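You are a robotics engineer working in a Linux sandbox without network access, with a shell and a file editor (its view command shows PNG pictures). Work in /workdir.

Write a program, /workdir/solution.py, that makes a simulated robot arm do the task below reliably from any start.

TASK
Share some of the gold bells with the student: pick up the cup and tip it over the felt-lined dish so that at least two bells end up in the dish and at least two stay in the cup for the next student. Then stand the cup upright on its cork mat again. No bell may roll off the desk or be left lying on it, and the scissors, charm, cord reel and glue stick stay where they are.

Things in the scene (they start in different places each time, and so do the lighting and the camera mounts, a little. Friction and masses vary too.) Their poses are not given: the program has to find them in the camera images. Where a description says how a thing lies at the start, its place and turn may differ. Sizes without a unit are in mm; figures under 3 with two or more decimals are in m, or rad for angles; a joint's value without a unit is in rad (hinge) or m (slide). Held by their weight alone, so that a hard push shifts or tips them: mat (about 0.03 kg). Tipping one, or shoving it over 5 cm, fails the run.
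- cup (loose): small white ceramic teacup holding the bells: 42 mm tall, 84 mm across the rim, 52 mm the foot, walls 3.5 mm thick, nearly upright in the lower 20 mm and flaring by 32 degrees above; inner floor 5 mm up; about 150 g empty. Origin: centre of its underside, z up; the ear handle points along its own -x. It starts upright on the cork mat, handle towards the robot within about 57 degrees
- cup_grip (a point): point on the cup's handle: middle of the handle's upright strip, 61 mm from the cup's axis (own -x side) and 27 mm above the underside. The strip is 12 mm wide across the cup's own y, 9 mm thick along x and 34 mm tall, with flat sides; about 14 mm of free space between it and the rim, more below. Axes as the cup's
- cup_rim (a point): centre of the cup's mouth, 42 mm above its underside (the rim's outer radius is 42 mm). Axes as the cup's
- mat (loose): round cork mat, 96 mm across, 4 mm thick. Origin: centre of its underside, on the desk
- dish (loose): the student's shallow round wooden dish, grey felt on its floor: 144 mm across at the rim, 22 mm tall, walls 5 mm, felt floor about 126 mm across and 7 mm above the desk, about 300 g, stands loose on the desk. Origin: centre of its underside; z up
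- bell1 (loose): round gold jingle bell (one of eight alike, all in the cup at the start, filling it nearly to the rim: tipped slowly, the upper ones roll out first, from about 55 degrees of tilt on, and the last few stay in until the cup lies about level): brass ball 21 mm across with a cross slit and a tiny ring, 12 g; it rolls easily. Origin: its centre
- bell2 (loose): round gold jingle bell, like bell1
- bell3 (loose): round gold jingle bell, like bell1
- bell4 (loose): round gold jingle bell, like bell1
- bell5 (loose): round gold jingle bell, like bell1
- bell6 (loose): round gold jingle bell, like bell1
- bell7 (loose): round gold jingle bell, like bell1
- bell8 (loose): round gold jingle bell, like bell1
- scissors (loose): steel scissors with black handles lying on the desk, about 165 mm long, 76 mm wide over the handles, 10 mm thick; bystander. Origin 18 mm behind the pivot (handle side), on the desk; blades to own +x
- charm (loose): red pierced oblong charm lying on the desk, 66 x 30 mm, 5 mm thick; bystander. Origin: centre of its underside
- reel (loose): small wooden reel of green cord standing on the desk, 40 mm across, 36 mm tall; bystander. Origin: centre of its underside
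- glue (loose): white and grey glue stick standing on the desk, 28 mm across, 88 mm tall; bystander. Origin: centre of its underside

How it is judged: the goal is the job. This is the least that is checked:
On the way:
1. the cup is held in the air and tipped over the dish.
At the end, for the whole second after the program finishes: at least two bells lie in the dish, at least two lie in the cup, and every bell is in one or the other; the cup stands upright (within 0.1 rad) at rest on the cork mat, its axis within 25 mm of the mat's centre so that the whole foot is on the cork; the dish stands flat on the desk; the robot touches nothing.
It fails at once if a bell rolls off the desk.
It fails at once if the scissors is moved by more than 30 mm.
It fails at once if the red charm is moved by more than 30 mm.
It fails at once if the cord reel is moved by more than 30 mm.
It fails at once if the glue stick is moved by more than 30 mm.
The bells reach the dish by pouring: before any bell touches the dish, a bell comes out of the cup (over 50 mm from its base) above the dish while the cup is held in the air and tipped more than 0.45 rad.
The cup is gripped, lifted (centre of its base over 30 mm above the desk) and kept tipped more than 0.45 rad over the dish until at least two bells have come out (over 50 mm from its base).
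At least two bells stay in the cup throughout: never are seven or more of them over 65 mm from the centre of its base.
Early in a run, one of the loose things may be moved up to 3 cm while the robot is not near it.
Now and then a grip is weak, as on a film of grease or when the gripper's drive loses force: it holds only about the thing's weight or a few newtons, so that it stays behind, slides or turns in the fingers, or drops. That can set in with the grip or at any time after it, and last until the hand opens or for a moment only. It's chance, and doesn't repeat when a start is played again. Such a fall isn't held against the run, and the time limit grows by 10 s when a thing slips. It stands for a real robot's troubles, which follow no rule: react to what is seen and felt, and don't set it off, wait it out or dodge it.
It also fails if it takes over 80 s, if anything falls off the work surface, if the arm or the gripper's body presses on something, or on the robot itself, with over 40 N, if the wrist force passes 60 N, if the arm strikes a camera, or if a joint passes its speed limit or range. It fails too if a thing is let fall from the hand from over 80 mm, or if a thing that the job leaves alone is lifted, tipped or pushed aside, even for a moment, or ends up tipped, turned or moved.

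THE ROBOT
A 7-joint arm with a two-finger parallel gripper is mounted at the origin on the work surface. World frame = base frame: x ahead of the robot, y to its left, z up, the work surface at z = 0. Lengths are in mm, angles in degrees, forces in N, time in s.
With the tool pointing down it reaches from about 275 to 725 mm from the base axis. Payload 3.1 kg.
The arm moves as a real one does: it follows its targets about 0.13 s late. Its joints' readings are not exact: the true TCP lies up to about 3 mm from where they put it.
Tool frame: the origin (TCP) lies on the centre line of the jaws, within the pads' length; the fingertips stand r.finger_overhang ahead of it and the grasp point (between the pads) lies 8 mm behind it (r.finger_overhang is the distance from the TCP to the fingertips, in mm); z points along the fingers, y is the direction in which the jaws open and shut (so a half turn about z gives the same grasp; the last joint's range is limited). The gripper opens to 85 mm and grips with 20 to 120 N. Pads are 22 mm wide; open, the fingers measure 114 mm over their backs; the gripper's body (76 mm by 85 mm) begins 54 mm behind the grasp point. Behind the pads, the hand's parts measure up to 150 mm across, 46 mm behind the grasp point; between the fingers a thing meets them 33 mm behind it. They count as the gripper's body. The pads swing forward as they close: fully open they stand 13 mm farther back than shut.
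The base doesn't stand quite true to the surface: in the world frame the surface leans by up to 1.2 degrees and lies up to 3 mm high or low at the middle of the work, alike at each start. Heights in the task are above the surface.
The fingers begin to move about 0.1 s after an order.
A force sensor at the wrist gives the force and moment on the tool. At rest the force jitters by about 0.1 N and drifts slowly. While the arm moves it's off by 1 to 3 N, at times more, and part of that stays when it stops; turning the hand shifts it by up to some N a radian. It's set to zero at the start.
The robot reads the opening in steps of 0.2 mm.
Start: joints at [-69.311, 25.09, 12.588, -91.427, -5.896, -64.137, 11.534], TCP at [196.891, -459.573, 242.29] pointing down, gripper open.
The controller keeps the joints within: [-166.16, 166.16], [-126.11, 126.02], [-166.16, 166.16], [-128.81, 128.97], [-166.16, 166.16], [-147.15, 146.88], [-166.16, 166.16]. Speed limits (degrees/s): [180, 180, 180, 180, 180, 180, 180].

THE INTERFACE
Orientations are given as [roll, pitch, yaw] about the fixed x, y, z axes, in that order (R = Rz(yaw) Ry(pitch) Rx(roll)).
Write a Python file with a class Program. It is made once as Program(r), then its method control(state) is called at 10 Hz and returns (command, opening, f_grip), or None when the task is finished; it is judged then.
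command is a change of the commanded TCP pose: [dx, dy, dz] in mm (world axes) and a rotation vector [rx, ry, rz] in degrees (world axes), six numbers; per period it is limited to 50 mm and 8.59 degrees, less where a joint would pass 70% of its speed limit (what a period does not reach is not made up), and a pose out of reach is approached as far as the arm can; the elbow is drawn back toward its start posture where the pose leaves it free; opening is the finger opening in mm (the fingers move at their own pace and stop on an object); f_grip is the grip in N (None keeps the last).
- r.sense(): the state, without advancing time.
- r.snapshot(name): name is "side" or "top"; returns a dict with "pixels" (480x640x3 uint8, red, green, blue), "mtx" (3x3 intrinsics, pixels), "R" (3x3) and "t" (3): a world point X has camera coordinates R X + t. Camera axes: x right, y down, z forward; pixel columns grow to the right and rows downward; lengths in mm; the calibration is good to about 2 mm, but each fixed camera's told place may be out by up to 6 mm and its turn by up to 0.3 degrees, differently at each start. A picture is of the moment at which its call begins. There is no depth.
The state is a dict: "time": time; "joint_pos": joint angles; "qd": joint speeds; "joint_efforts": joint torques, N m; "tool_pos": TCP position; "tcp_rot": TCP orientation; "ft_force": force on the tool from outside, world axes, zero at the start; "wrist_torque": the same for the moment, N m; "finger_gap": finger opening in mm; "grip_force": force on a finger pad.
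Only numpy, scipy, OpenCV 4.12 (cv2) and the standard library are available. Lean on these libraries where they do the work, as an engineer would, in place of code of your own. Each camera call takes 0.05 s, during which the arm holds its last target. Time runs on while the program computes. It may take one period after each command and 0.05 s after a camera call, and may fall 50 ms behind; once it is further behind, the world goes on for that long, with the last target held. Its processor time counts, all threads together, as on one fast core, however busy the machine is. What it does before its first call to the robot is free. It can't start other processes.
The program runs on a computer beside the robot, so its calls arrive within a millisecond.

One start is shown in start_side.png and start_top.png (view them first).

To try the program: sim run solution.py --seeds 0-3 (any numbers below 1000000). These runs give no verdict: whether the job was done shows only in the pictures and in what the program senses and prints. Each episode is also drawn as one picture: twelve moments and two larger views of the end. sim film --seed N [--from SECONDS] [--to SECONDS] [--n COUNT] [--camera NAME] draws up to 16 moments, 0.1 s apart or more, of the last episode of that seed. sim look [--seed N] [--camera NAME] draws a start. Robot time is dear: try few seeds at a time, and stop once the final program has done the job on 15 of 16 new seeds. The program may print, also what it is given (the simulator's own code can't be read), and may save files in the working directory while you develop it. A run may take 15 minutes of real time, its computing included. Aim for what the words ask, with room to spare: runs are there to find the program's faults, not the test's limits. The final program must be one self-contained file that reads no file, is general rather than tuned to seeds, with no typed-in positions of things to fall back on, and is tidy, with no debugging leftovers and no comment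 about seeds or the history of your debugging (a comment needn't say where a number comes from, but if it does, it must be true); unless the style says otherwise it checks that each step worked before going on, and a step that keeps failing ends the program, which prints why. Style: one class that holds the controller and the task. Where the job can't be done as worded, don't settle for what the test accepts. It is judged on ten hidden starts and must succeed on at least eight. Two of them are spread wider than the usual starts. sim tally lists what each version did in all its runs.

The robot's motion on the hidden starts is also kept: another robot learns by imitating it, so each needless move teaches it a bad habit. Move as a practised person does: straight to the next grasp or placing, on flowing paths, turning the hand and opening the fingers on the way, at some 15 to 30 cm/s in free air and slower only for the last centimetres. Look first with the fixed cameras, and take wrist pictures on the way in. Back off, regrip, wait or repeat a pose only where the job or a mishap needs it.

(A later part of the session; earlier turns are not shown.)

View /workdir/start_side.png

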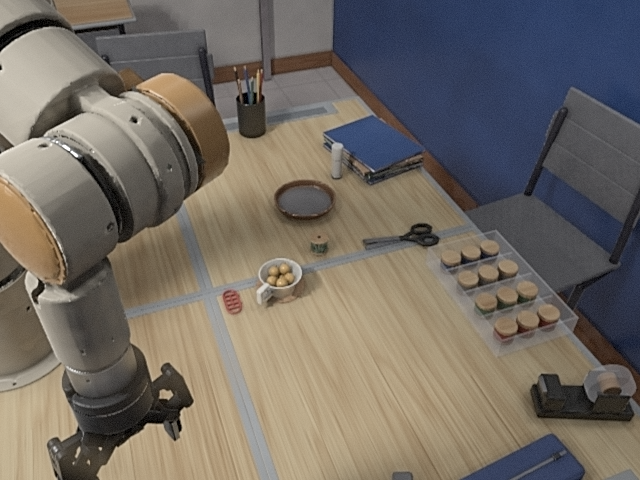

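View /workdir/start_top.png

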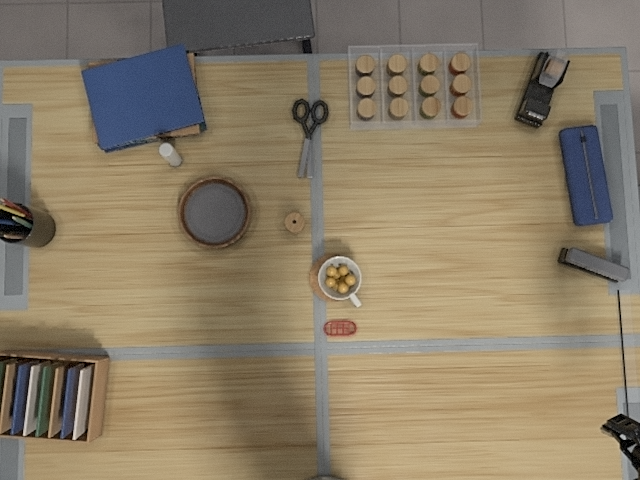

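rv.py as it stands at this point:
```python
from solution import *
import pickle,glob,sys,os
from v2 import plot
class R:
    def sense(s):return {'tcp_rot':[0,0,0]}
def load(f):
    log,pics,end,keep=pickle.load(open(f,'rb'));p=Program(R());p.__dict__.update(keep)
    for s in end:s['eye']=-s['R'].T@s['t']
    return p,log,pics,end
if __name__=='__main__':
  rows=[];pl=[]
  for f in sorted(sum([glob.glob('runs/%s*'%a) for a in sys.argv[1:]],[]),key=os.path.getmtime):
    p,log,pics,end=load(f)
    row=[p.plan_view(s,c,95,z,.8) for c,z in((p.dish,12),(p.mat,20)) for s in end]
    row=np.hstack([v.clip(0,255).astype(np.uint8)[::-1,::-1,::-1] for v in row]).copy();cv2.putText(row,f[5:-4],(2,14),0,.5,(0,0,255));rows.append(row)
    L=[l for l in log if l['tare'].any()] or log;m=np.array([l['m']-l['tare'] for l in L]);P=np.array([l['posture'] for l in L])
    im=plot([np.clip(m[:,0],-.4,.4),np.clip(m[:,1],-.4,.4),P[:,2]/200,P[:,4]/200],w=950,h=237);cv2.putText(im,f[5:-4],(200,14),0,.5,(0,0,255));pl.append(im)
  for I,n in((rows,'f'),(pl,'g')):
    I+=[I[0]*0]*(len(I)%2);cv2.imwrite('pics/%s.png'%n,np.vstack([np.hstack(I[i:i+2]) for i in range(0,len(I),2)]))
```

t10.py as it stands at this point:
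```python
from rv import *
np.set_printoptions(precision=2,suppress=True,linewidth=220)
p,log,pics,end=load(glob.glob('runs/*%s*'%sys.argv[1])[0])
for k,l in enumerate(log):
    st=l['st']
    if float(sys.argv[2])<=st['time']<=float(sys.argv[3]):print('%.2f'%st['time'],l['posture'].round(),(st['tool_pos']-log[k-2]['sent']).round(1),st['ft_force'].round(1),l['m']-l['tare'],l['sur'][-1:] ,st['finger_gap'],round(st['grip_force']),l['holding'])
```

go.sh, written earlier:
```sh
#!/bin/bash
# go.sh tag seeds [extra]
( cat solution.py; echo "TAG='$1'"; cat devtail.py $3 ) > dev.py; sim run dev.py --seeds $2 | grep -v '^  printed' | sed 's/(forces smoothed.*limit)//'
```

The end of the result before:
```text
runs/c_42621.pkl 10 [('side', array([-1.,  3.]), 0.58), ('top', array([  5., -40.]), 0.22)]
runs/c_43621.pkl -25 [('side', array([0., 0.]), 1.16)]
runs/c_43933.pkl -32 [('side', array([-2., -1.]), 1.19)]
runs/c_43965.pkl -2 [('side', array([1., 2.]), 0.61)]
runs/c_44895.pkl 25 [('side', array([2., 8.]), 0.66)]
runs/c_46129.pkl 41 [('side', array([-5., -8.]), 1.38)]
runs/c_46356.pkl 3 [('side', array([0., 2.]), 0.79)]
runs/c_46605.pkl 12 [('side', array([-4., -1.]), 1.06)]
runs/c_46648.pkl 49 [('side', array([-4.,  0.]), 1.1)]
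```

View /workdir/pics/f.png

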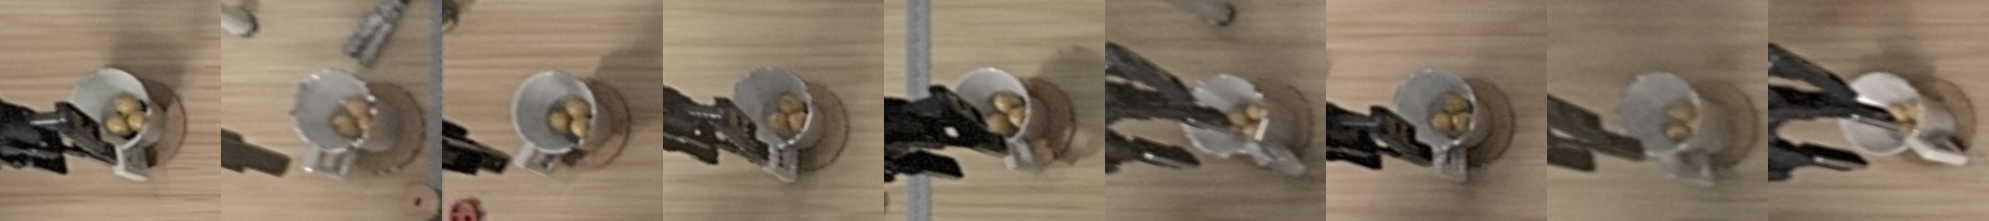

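```bash
cd /workdir; cat > inj.py <<'E'
_B2=Program
class Program(_B2):
    t0=None; weak=False; shown=None
    def control(s,st):
        if s.t0 is not None and s.clock<s.t1+.25 and s.opening==0 and st['finger_gap']>8: st=dict(st,grip_force=78.,finger_gap=11.)
        return super().control(st)
    def inject(s,o):
        c=s.posture()
        if s.t0 is None and s.holding and WHEN(s,c): s.t0=s.clock; s.t1=s.clock+DUR; print('inject %.1f'%s.state['time'],c)
        if s.t0 is not None and s.clock<s.t1:
            if o[1]>0: s.t1=s.clock-1
            else: return o[0],GAP,20
        return o
E
cat > gi.sh <<'E'
#!/bin/bash
echo "WHEN=lambda s,c:$3
DUR=${4:-99};GAP=${5:-11.97}" > w_$1.py; ./go.sh $1 $2 "w_$1.py inj.py" | grep -v 'drawn\|1 run\|mat \[' | cut -c1-110
E
chmod +x gi.sh
./gi.sh d1 14 True; ./gi.sh d2 15 'c[1]<30'; ./gi.sh d3 16 'np.linalg.norm(c[:2]-s.dish)<170'; ./gi.sh d4 17 'c[4]>15'; ./gi.sh d5 18 'c[4]>52' 99 12.1; ./gi.sh d6 19 's.poured and np.linalg.norm(c[:2]-s.dish)>130'; python3 rv.py d
```

View /workdir/pics/f.png

```text
seed 14: ran (19.45 s)
  peaks : {'wrist_N': 37.82, 'joint_speed': 0.37}
      1.9 cup True [0. 0. 0. 0.]
      3.4 dish top [22. -6.] 0.69
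    inject 3.6 [ 598.1 -252.7    4.6   -9.9    0. ]
      5.2 dish top [-1. -1.] 0.3
    the cup slipped in the grip 5.6 [694.5  16.3  36.  -43.6   0. ] [array([-0.1,  0.1]), array([0.1, 0.1]), a
      5.8 dish top [35. 73.] 0.1
      5.8 dish side [32. 71.] 0.27
      7.7 dish top [15. 33.] 0.08
      7.7 dish side [14. 26.] 0.08
      8.3 dish top [16. 34.] 0.08
      8.3 dish side [28. 35.] 0.06
      15.6 dish top [  8. -38.] 0.05
      15.6 dish side [ 4. -5.] 0.04
      17.9 cup True [0. 0. 0. 0.]
      17.9 dish top [ 10. -39.] 0.05
      17.9 dish side [ 4. 22.] 0.08
    The cup is back on its mat; the dish was hidden, so its bells were not counted.
    dish [700.  38.] runs/d1_46048.pkl
seed 15: ran (20.4 s)
  peaks : {'wrist_N': 4.28, 'joint_speed': 0.3}
      2.8 cup True [0. 0. 0. 0.]
      4.2 dish top [18. 16.] 0.62
    inject 5.7 [477.2  21.6  22.    1.2   0. ]
    the cup slipped in the grip 6.15 [444.9 -62.2  22.5  -2.6   0. ] [array([ 0., -0.]), array([0.1, 0.1]), ar
      6.3 dish top [0. 0.] 0.6
      7.7 cup True [0. 0. 0. 0.]
      8.0 dish top [0. 1.] 0.61
      9.1 dish top [0. 0.] 0.6
      16.5 dish top [1. 0.] 0.51
      18.9 cup True [0. 0. 0. 0.]
    Done: about 5 bells in the dish, the cup back on its mat.
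    dish [ 460. -220.] runs/d2_43670.pkl
seed 16: ran (23.05 s)
  peaks : {'wrist_N': 5.39, 'joint_speed': 0.36}
      1.9 cup True [0. 0. 0. 0.]
      3.4 dish top [ -6. -16.] 0.68
    inject 5.2 [507.1 -81.1  24.8 -11.4   0. ]
      5.5 dish top [ 0. -1.] 0.19
      5.5 dish side [-3. -3.] 0.39
    the cup slipped in the grip 5.85 [463.5  -0.5  36.   -2.7   0. ] [array([-0.,  0.]), array([0., 0.]), arra
      6.0 dish top [-9. 30.] 0.31
      7.7 cup True [ 1. -5.  0. 23.]
      8.0 dish top [0. 0.] 0.38
      9.1 dish top [-1.  1.] 0.32
    the cup slipped in the grip 13.15 [394.7 125.1  23.   11.8  62. ] [array([0. , 0.1]), array([0.2, 0.1]), a
      13.3 dish top [ 1. -1.] 0.26
      13.3 dish side [ 0. -4.] 0.19
      16.1 dish top [ 2. -2.] 0.36
      19.1 dish top [ 2. -1.] 0.59
      21.6 cup True [0. 0. 0. 0.]
    Done: about 4 bells in the dish, the cup back on its mat.
    dish [428.  88.] runs/d3_44021.pkl
seed 17: ran (18.1 s)
  peaks : {'wrist_N': 3.36, 'joint_speed': 0.35}
      2.9 cup True [0. 0. 0. 0.]
      4.3 dish top [  0. -18.] 0.6
      6.5 dish top [0. 0.] 0.6
    inject 7.9 [ 393.  -247.9   35.5  -22.    16.6]
      14.2 dish top [1. 0.] 0.53
      16.6 cup True [1. 4. 0. 3.]
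    Done: about 4 bells in the dish, the cup back on its mat.
    dish [ 430. -219.] runs/d4_46739.pkl
seed 18: ran (28.85 s)
  peaks : {'wrist_N': 13.58, 'joint_speed': 0.34}
      2.3 cup True [0. 0. 0. 0.]
      3.8 dish top [ 4. 29.] 0.61
      6.0 dish top [ 0. -2.] 0.2
      6.0 dish side [-1.  2.] 0.22
    inject 8.9 [510.7 338.9  23.   -5.8  52.7]
    the cup slipped in the grip 12.25 [549.  220.2  36.   -5.8   0. ] [array([-0.1,  0. ]), array([-0.1,  0.1]
      12.4 dish top [ 13. -62.] 0.26
      12.4 dish side [ 11. -71.] 0.13
      13.8 cup True [ 0. 12.  0. 22.]
      14.8 cup True [  2.  11.   0. -11.]
      17.4 cup True [-3.  1.  0. -2.]
    the handle could not be gripped
      17.6 cup True [0. 0. 0. 0.]
      20.2 cup True [3. 7. 0. 6.]
    the handle could not be gripped
      20.4 cup True [0. 0. 0. 0.]
      21.9 dish top [-16.  38.] 0.07
      21.9 dish side [36. -8.] 0.07
      24.8 dish top [ 22. -40.] 0.04
      24.8 dish side [ 10. -40.] 0.04
      27.3 cup True [-3.  2.  0. -3.]
      27.3 dish top [ 22. -40.] 0.04
      27.3 dish side [ 10. -40.] 0.04
    The cup is back on its mat; the dish was hidden, so its bells were not counted.
    dish [530. 296.] runs/d5_44995.pkl
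seed 19: ran (27.45 s)
  peaks : {'wrist_N': 23.14, 'joint_speed': 0.38}
      2.0 cup True [0. 0. 0. 0.]
      3.5 dish top [19. 13.] 0.67
    the cup slipped in the grip 3.95 [ 613.7 -205.8    7.8  -20.5    0. ] []
      4.2 dish top [-1.  0.] 0.66
      5.5 cup True [ 3.  6.  0. -5.]
      6.2 cup True [0. 0. 0. 0.]
      7.7 dish top [1. 0.] 0.66
      10.6 dish top [-2.  0.] 0.55
    the cup slipped in the grip 14.35 [641.  381.   23.  -32.5  61.8] [array([-0.1,  0. ]), array([-0.1,  0. ]
      14.6 dish top [-1.  0.] 0.23
      14.6 dish side [1. 2.] 0.31
      17.2 dish top [ 2. -7.] 0.35
    inject 18.9 [590.9 208.3  29.1 -32.5   0. ]
    the cup slipped in the grip 19.25 [565.6 145.1  22.  -32.5   0. ] [array([0., 0.]), array([0., 0.]), array
      19.4 dish top [-1.  0.] 0.47
      20.8 cup True [  1.   3.   0. -42.]
      21.1 dish top [0. 0.] 0.5
      23.9 dish top [1. 1.] 0.55
      26.0 cup True [ 1.  6.  0. -4.]
    Done: about 4 bells in the dish, the cup back on its mat.
    dish [641. 329.] runs/d6_46289.pkl
```

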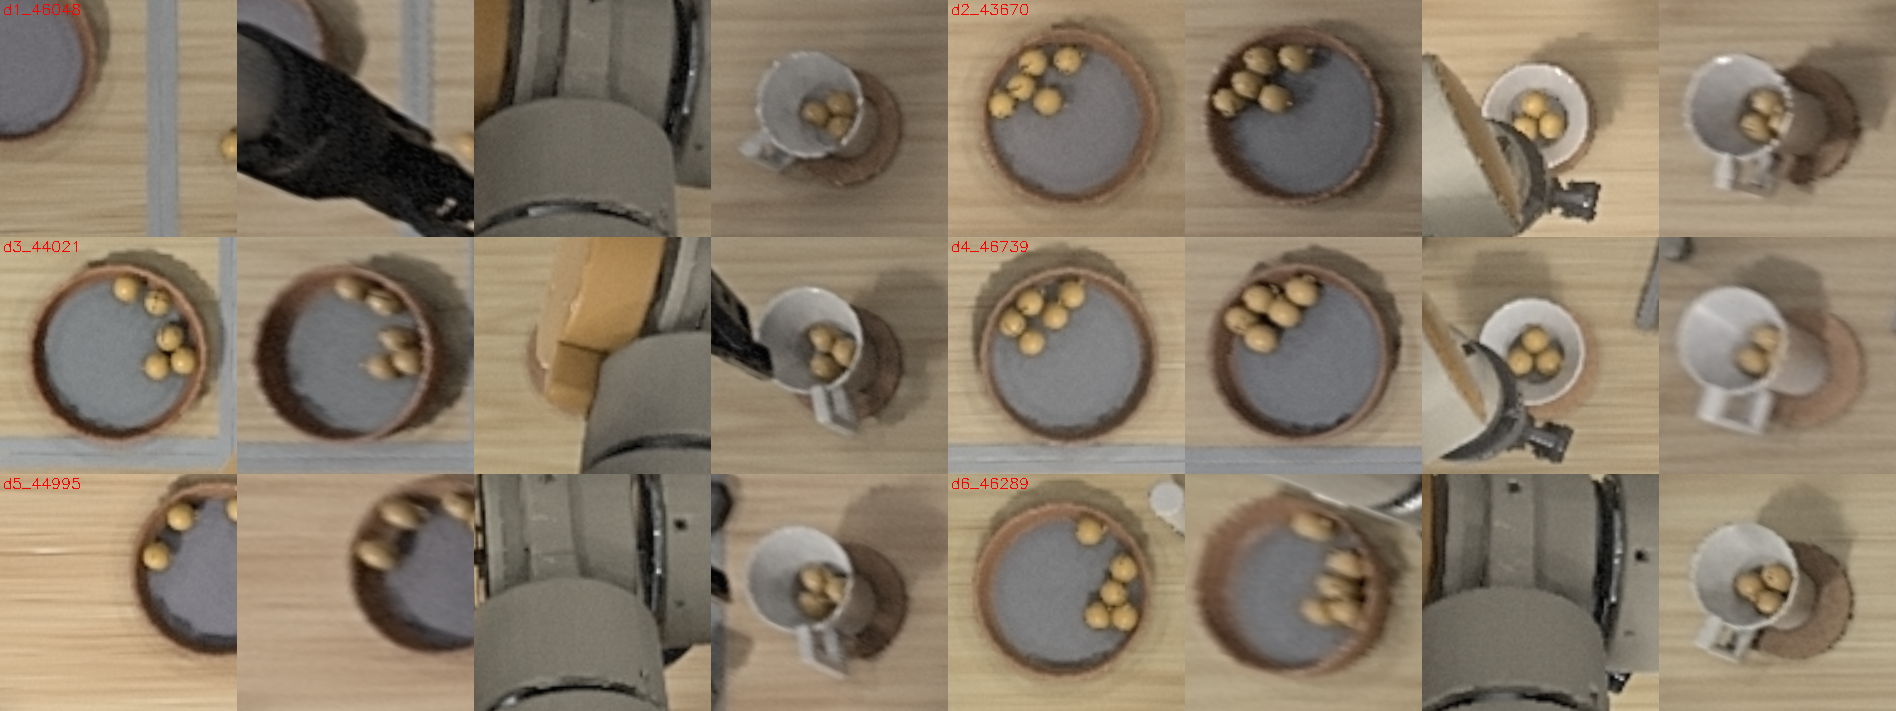

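```bash
cd /workdir; python3 t10.py d1_ 3.4 6.2 | cut -c1-130; echo; python3 t10.py d3_ 12 13.6| cut -c1-130; echo; python3 t10.py d6_ 3.4 4.6| cut -c1-130;echo; python3 t10.py d6_ 13.3 14.8| cut -c1-130; echo; python3 t10.py d5_ 8.7 12.6| cut -c1-130; sim film --seed 18 --from 9 --to 21 --n 16
```

```text
3.55 [ 598. -253.    4.  -10.    0.] [ 0.2 -0.3  0.3] [ 0.2 -0.5  0.1] [-0.05 -0.01] [] 13.804 0 False
3.65 [ 598. -253.    5.  -10.    0.] [ 0.1 -0.5  0.4] [-0.4  0.   2.8] [-0.16  0.04] [] 10.759 77 True
3.75 [ 598. -253.    8.  -10.    0.] [ 0.1 -0.4  0.4] [-0.  -0.6  2.7] [-0.18  0.07] [] 11.0 78 True
3.85 [ 598. -253.   14.  -10.    0.] [ 0.2  0.1 -0.1] [ 0.6 -0.4 -1.3] [-0.12  0.02] [] 11.0 78 True
3.95 [ 598. -252.   19.  -10.    0.] [ 0.3  1.  -3.2] [ 1.1 -0.3 -2.1] [-0.09  0.03] [] 11.0 78 True
4.05 [ 599. -250.   22.  -10.    0.] [-1.7  1.7 -5.5] [ 0.4  0.  -1.8] [-0.01 -0.02] [] 11.0 78 True
4.15 [ 601. -244.   22.  -11.    0.] [ 0.1  0.5 -3.1] [ 0.  -0.3 -1.1] [0.01 0.06] [array([0.03, 0.19])] 11.0 78 True
4.25 [ 605. -233.   22.  -12.    0.] [ 0.5 -0.7 -1. ] [ 0.1 -0.8 -0.9] [-0.11  0.02] [array([-0.07,  0.15])] 11.0 78 True
4.35 [ 611. -218.   22.  -14.    0.] [-0.6 -1.4 -0.5] [ 0.3 -0.5 -2.5] [-0.19 -0.08] [array([-0.14,  0.05])] 11.0 78 True
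4.45 [ 618. -198.   22.  -17.    0.] [-1.4 -1.9 -0.2] [ 0.3 -0.1 -2.2] [-0.13 -0.09] [array([-0.08,  0.05])] 11.0 78 True
4.55 [ 625. -177.   22.  -19.    0.] [-1.7 -2.9  0.7] [ 0.2 -0.6 -1.9] [-0.13 -0.09] [array([-0.09,  0.04])] 11.0 78 True
4.65 [ 633. -156.   22.  -22.    0.] [-0.9 -4.   2.4] [ 0.2 -0.5 -2. ] [-0.11 -0.04] [array([-0.09,  0.08])] 11.0 78 True
4.75 [ 641. -134.   22.  -25.    0.] [ 1.1 -4.5  4.2] [ 1.  -0.5 -0.7] [-0.06 -0.03] [array([-0.06,  0.09])] 11.0 78 True
4.85 [ 648. -113.   23.  -27.    0.] [ 0.9 -4.1  4.1] [-0.4 -0.4 -1. ] [-0.11 -0.02] [array([-0.11,  0.11])] 11.0 78 True
4.95 [656. -91.  27. -30.   0.] [ 0.8 -3.8  4.1] [-0.1 -0.2 -2. ] [-0.13  0.  ] [array([-0.13,  0.13])] 11.0 78 True
5.05 [664. -70.  34. -33.   0.] [ 0.4 -3.5  4.1] [ 0.6 -1.2 -4. ] [-0.04 -0.06] [array([-0.04,  0.07])] 11.0 78 True
5.15 [672. -48.  36. -35.   0.] [-0.2 -3.2  2.7] [ 0.8 -0.7 -1.8] [-0.08 -0.06] [array([-0.08,  0.07])] 11.0 78 True
5.30 [679. -27.  36. -38.   0.] [3.2 3.7 3.8] [-0.1  1.1 -2.1] [ 0.11 -0.01] [array([0.11, 0.11])] 11.0 78 True
5.40 [687.  -5.  36. -41.   0.] [-0.4 -5.3  3.7] [-1.6 -5.  -1.8] [-0.73  0.08] [array([-0.73,  0.21])] 11.0 78 True
5.50 [695.  16.  36. -44.   0.] [-0.4 -5.5  4. ] [-0.6 -0.4 -1.9] [-0.12  0.09] [array([-0.12,  0.21])] 11.0 78 True
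5.60 [695.  16.  36. -44.   0.] [-1.2 -5.2  3.8] [ 0.3 -2.2 -1.3] [-0.33  0.06] [array([-0.33,  0.19])] 11.0 78 False
5.70 [695.  16.  36. -44.   0.] [-1.8 -5.   3.4] [0.2 0.4 0.5] [-0.14  0.17] [array([-0.33,  0.19])] 11.0 78 False
5.80 [695.  16.  36. -44.   0.] [0.5 3.9 2.8] [-0.6  1.8  1.4] [ 0.02 -0.2 ] [array([-0.33,  0.19])] 11.0 78 False
6.00 [696.  17.  36. -44.   0.] [0.1 2.7 1.8] [-0.6  0.  -0.3] [-0.03  0.01] [array([-0.33,  0.19])] 11.0 78 False
6.10 [699.  18.  36. -44.   0.] [-0.   2.   1.1] [-0.2  1.   0.4] [ 0.02 -0.14] [array([-0.33,  0.19])] 11.0 78 False
6.20 [702.  20.  34. -44.   0.] [-1.   0.7  0.1] [-0.7  1.2  0.4] [-0.01 -0.16] [array([-0.33,  0.19])] 11.0 78 False

12.05 [395. 125.  23.  12.  54.] [-0.1  0.2 -0.2] [ 0.8  4.2 -3.3] [-0.82  0.5 ] [array([-0.01,  0.11])] 10.759 81 True
12.15 [395. 125.  23.  12.  55.] [-0.1  0.4 -0.1] [ 0.9  3.9 -3.8] [-0.81  0.51] [array([0.01, 0.1 ])] 10.759 81 True
12.25 [395. 125.  23.  12.  57.] [-0.   0.6  0.1] [ 1.1  4.5 -2.7] [-0.84  0.51] [array([0. , 0.1])] 10.759 81 True
12.35 [395. 125.  23.  12.  58.] [0.  0.9 0.2] [ 0.6  4.2 -3. ] [-0.85  0.53] [array([0.  , 0.11])] 10.759 81 True
12.45 [395. 125.  23.  12.  60.] [0.1 1.2 0.4] [ 0.8  4.2 -3. ] [-0.82  0.55] [array([0.05, 0.11])] 10.759 81 True
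12.55 [395. 125.  23.  12.  61.] [-0.   0.7  0.1] [ 1.2  3.8 -3.3] [-0.87  0.54] [array([0.02, 0.1 ])] 10.759 81 True
12.65 [395. 125.  23.  12.  61.] [-0.   0.5 -0.1] [ 0.7  4.  -3.6] [-0.86  0.57] [array([0.03, 0.11])] 10.759 81 True
12.75 [395. 125.  23.  12.  62.] [-0.   0.3 -0.2] [ 1.2  3.9 -3.6] [-0.88  0.55] [array([0.03, 0.09])] 10.759 81 True
12.85 [395. 125.  23.  12.  62.] [-0.1  0.3 -0. ] [ 1.   4.2 -2. ] [-0.72  0.53] [array([0.19, 0.06])] 10.759 81 True
12.95 [395. 125.  23.  12.  62.] [-0.1  0.3  0.1] [ 0.7  4.4 -1.2] [-0.63  0.5 ] [array([0.28, 0.03])] 10.759 81 True
13.05 [395. 125.  23.  12.  62.] [-0.1  0.2  0.2] [ 0.9  4.3 -0.5] [-0.59  0.48] [array([0.33, 0.01])] 10.759 81 True
13.15 [395. 125.  23.  12.  62.] [-0.1  0.2  0.2] [ 1.1  4.2 -0.3] [-0.58  0.48] [array([0.34, 0.01])] 10.759 81 False
13.25 [395. 125.  23.  12.  62.] [0.  0.2 0.3] [ 1.1  4.5 -0.4] [-0.6   0.48] [array([0.34, 0.01])] 10.759 81 False
13.35 [395. 125.  23.  12.  62.] [0.1 0.2 0.2] [ 0.8  4.2 -0.3] [-0.6   0.49] [array([0.34, 0.01])] 10.759 81 False
13.55 [395. 125.  23.  12.  61.] [0.  0.1 0.2] [ 1.   4.4 -0. ] [-0.57  0.48] [array([0.34, 0.01])] 10.759 81 False

3.45 [ 614. -206.    4.  -21.    0.] [ 0.4 -0.7  0.7] [-1.   0.4  0.1] [0. 0.] [] 42.021 0 False
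3.65 [ 614. -206.    4.  -21.    0.] [ 0.1 -0.4  0.3] [-0.9 -0.3  0.1] [-0.08  0.  ] [] 13.804 0 False
3.75 [ 614. -206.    5.  -21.    0.] [ 0.3 -0.3  0.4] [-1.2 -0.4  2.7] [-0.16  0.15] [] 10.962 79 True
3.85 [ 614. -206.    8.  -21.    0.] [ 0.1 -0.4  0.3] [-0.3  1.8  1.1] [0.25 0.05] [] 10.759 79 True
3.95 [ 614. -206.    8.  -21.    0.] [ 0.2  0.1 -0.1] [-0.7 -0.4 -1. ] [-0.15  0.06] [] 11.774 14 False
4.05 [ 614. -206.    8.  -21.    0.] [ 0.4  0.6 -3.2] [-1.1 -0.2 -1.2] [-0.16 -0.01] [] 11.774 10 False
4.15 [ 614. -206.    8.  -21.    0.] [-0.1  0.7 -2.8] [-0.6 -0.1 -0.7] [-0.07  0.06] [] 11.774 10 False
4.30 [ 613. -206.    8.  -21.    0.] [-0.4  0.7 -2.2] [-0.4  0.1 -1.2] [-0.03  0.09] [] 10.759 79 False
4.40 [ 612. -206.    7.  -21.    0.] [-0.8  0.7 -1.8] [-1.1  0.2 -2.8] [ 0.   -0.15] [] 10.759 79 False
4.50 [ 610. -206.    7.  -21.    0.] [-0.7  0.3 -1. ] [-0.7  0.5 -2.8] [-0.02 -0.13] [] 10.759 79 False
4.60 [ 609. -206.    6.  -21.    0.] [-0.2 -0.2  0. ] [-0.9  0.6 -2.7] [-0.01 -0.11] [] 10.759 79 False

13.35 [641. 381.  23. -32.  51.] [-0.3 -0.4  1.3] [-0.9  0.1 -2.2] [-0.88  0.41] [array([-0.1 ,  0.05])] 10.962 79 True
13.45 [641. 381.  23. -32.  53.] [-0.2 -0.5  1.1] [-0.3 -0.4 -1.9] [-0.9   0.39] [array([-0.1 ,  0.01])] 10.962 79 True
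13.55 [641. 381.  23. -32.  54.] [-0.3 -0.6  0.9] [-0.9 -0.6 -2.2] [-0.88  0.43] [array([-0.07,  0.04])] 10.962 79 True
13.65 [641. 381.  23. -32.  55.] [-0.2 -0.6  0.7] [-0.7 -0.2 -1.7] [-0.91  0.43] [array([-0.08,  0.03])] 10.962 79 True
13.75 [641. 381.  23. -32.  57.] [ 0.2 -0.7  0.6] [-1.1  0.1 -1.8] [-0.91  0.46] [array([-0.07,  0.05])] 10.962 79 True
13.85 [641. 381.  23. -32.  58.] [ 0.9 -0.9  0.3] [-0.3 -0.  -1.7] [-0.93  0.44] [array([-0.08,  0.02])] 10.962 79 True
13.95 [641. 381.  23. -32.  60.] [ 1.7 -0.5  0.2] [-0.4  0.5 -1.6] [-0.93  0.45] [array([-0.06,  0.02])] 10.962 79 True
14.05 [641. 381.  23. -32.  61.] [ 1.1 -0.1 -0.1] [-0.6 -0.1 -2. ] [-0.95  0.45] [array([-0.07,  0.01])] 10.962 79 True
14.15 [641. 381.  23. -32.  61.] [ 0.8 -0.4 -0.6] [-0.6 -0.1 -0.4] [-0.87  0.42] [array([ 0.02, -0.03])] 10.962 78 True
14.25 [641. 381.  23. -32.  62.] [ 0.8 -0.5 -0.3] [-0.7 -0.1  2.4] [-0.65  0.36] [array([ 0.26, -0.1 ])] 10.759 78 True
14.35 [641. 381.  23. -32.  62.] [ 0.2 -0.2 -0.1] [-1.1 -0.4  4.1] [-0.47  0.27] [array([ 0.45, -0.2 ])] 10.759 77 False
14.45 [641. 381.  23. -32.  62.] [-0.9  0.2 -0.2] [-1.5 -0.3  5.9] [-0.29  0.17] [array([ 0.45, -0.2 ])] 10.759 77 False
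14.55 [641. 381.  23. -32.  62.] [-2.2  1.2  0.3] [-1.6  0.2  2. ] [-0.61  0.29] [array([ 0.45, -0.2 ])] 10.759 78 False
14.75 [641. 380.  23. -32.  61.] [ 0.6 -0.9  0.4] [-1.6 -0.1  4.7] [-0.39  0.25] [array([ 0.45, -0.2 ])] 10.759 77 False

8.75 [511. 339.  23.  -6.  50.] [-0.   0.1 -0.2] [-0.7 -0.6 -2. ] [-0.92  0.34] [array([-0.16, -0.01])] 10.962 77 True
8.85 [511. 339.  23.  -6.  51.] [ 0.1  0.  -0.2] [-0.1 -0.8 -2.2] [-0.92  0.36] [array([-0.15, -0.01])] 10.962 77 True
8.95 [511. 339.  23.  -6.  53.] [ 0.1 -0.  -0.2] [-0.7 -0.9 -1.6] [-0.94  0.38] [array([-0.14,  0.  ])] 10.962 77 True
9.05 [511. 339.  23.  -6.  54.] [ 0.   0.  -0.2] [-1.  -0.3 -1.4] [-0.97  0.4 ] [array([-0.16,  0.01])] 11.0 78 True
9.15 [511. 339.  23.  -6.  55.] [ 0.1 -0.  -0.3] [-0.4 -0.7 -1.3] [-1.    0.41] [array([-0.17,  0.01])] 11.0 78 True
9.25 [511. 339.  23.  -6.  57.] [ 0.1  0.  -0.2] [-1.   0.  -1.5] [-0.99  0.43] [array([-0.15,  0.02])] 11.0 78 True
9.35 [511. 339.  23.  -6.  58.] [ 0.   0.  -0.3] [-0.6 -0.4 -1.3] [-1.02  0.42] [array([-0.16, -0.  ])] 11.0 78 True
9.45 [511. 339.  23.  -6.  60.] [ 0.1  0.  -0.2] [-1.1 -0.7 -1.4] [-1.01  0.45] [array([-0.14,  0.02])] 11.0 78 True
9.55 [511. 339.  23.  -6.  61.] [ 0.1  0.  -0.3] [-0.9 -0.5 -1.2] [-1.05  0.46] [array([-0.17,  0.02])] 11.0 78 True
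9.65 [511. 339.  23.  -6.  61.] [ 0.1 -0.1 -0.4] [-0.3 -0.5 -1.1] [-1.07  0.46] [array([-0.17,  0.01])] 11.0 78 True
9.75 [511. 339.  23.  -6.  62.] [ 0.1 -0.1 -0.4] [-1.  -0.6 -1.5] [-1.07  0.49] [array([-0.16,  0.03])] 11.0 78 True
9.85 [511. 339.  23.  -6.  62.] [ 0.1 -0.1 -0.4] [-1.   0.1 -1.3] [-1.09  0.48] [array([-0.18,  0.01])] 11.0 78 True
9.95 [511. 339.  23.  -6.  62.] [ 0.1 -0.  -0.2] [-0.7 -0.3 -1.1] [-1.08  0.49] [array([-0.16,  0.02])] 11.0 78 True
10.05 [511. 339.  23.  -6.  62.] [ 0.1  0.  -0.1] [-0.9 -0.4 -0.9] [-1.08  0.49] [array([-0.16,  0.02])] 11.0 78 True
10.15 [511. 339.  24.  -6.  62.] [-0.   0.2  0.1] [-0.9 -0.4 -1. ] [-1.08  0.49] [array([-0.16,  0.02])] 11.0 78 True
10.35 [511. 339.  26.  -6.  61.] [-0.   0.2  0.2] [-0.9 -0.4 -1.1] [-1.08  0.48] [array([-0.16, -0.01])] 11.0 78 True
10.45 [511. 339.  31.  -6.  60.] [ 0.1  0.3 -0.1] [-0.9 -0.5 -1.1] [-1.08  0.48] [array([-0.15, -0.02])] 11.0 78 True
10.55 [511. 339.  35.  -6.  57.] [ 0.6 -0.9 -1.1] [-0.9 -0.2 -1.8] [-1.1   0.47] [array([-0.17, -0.02])] 11.0 78 True
10.65 [511. 339.  36.  -6.  53.] [ 2.1 -2.6 -2. ] [-0.9 -0.9 -1.7] [-1.1   0.52] [array([-0.21,  0.05])] 11.0 78 True
10.75 [511. 339.  36.  -6.  48.] [ 1.9 -1.6 -0.6] [-0.1 -0.6 -1.5] [-1.02  0.43] [array([-0.17, -0.01])] 11.0 78 True
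10.85 [511. 339.  36.  -6.  42.] [ 1.9 -0.8  0.8] [-0.1 -0.4 -1. ] [-0.97  0.41] [array([-0.15, -0.01])] 11.0 78 True
10.95 [511. 339.  36.  -6.  37.] [ 1.4 -0.9  1. ] [-0.1 -1.3 -1.9] [-0.9   0.36] [array([-0.14, -0.03])] 11.0 78 True
11.05 [511. 339.  36.  -6.  31.] [ 0.6 -0.4  1.3] [-0.1 -1.1 -1.8] [-0.83  0.3 ] [array([-0.13, -0.03])] 11.0 78 True
11.15 [511. 339.  36.  -6.  25.] [-0.2  0.2  1.5] [-0.3 -1.3 -1.9] [-0.72  0.25] [array([-0.11, -0.03])] 11.0 78 True
11.25 [511. 339.  36.  -6.  20.] [-0.9  0.5  1.5] [-0.5 -1.  -0.8] [-0.66  0.21] [array([-0.13, -0.02])] 11.0 78 True
11.35 [511. 339.  36.  -6.  14.] [-1.4  0.8  1.4] [-0.2 -2.  -0.7] [-0.54  0.23] [array([-0.1 ,  0.06])] 11.0 78 True
11.45 [512. 336.  36.  -6.   9.] [-4.6 -0.1  0.2] [-0.8 -2.4  1.1] [-0.4   0.08] [array([-0.05, -0.03])] 11.0 78 True
11.55 [514. 330.  36.  -6.   5.] [-5.6 -0.   1.7] [-0.3 -1.4 -1.3] [-0.45 -0.02] [array([-0.22, -0.07])] 11.0 78 True
11.65 [517. 319.  36.  -6.   2.] [-4.6  2.6  3.9] [-0.9 -1.5  0.6] [-0.22 -0.  ] [array([-0.08,  0.01])] 11.0 78 True
11.75 [522. 304.  36.  -6.   1.] [-5.2  4.8  3.4] [-0.4 -0.4 -0.4] [-0.16 -0.02] [array([-0.11,  0.03])] 11.0 78 True
11.85 [528. 285.  36.  -6.   0.] [-5.9  6.4  2.6] [-1.6 -1.3 -1.7] [-0.11 -0.04] [array([-0.11,  0.04])] 11.0 78 True
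11.95 [535. 263.  36.  -6.   0.] [-2.8  8.5  3.6] [-0.7 -1.5 -0.7] [-0.06 -0.02] [array([-0.07,  0.07])] 11.0 78 True
12.05 [542. 242.  36.  -6.   0.] [-3.3  9.2  1.9] [ 0.5 -0.3  0.9] [ 0.01 -0.14] [array([-0.  , -0.04])] 11.0 78 True
12.15 [549. 220.  36.  -6.   0.] [-4.5  6.6 -2.3] [-0.8  2.7  0.9] [ 0.94 -0.08] [array([0.93, 0.01])] 11.0 78 True
12.25 [549. 220.  36.  -6.   0.] [-4.2  5.  -2.9] [-0.7 -0.8  0.7] [ 0.46 -0.16] [array([ 0.46, -0.07])] 11.0 78 False
12.35 [549. 220.  36.  -6.   0.] [-3.8  4.7 -2.5] [ 0.7 -3.7 -1.6] [ 0.04 -0.04] [array([ 0.46, -0.07])] 11.0 78 False
12.45 [549. 220.  36.  -6.   0.] [-1.2 -2.5 -1.8] [-0.1 -2.6 -0.8] [-0.13 -0.06] [array([ 0.46, -0.07])] 11.0 78 False
picture: /workdir/pics/part_0_18.png
```

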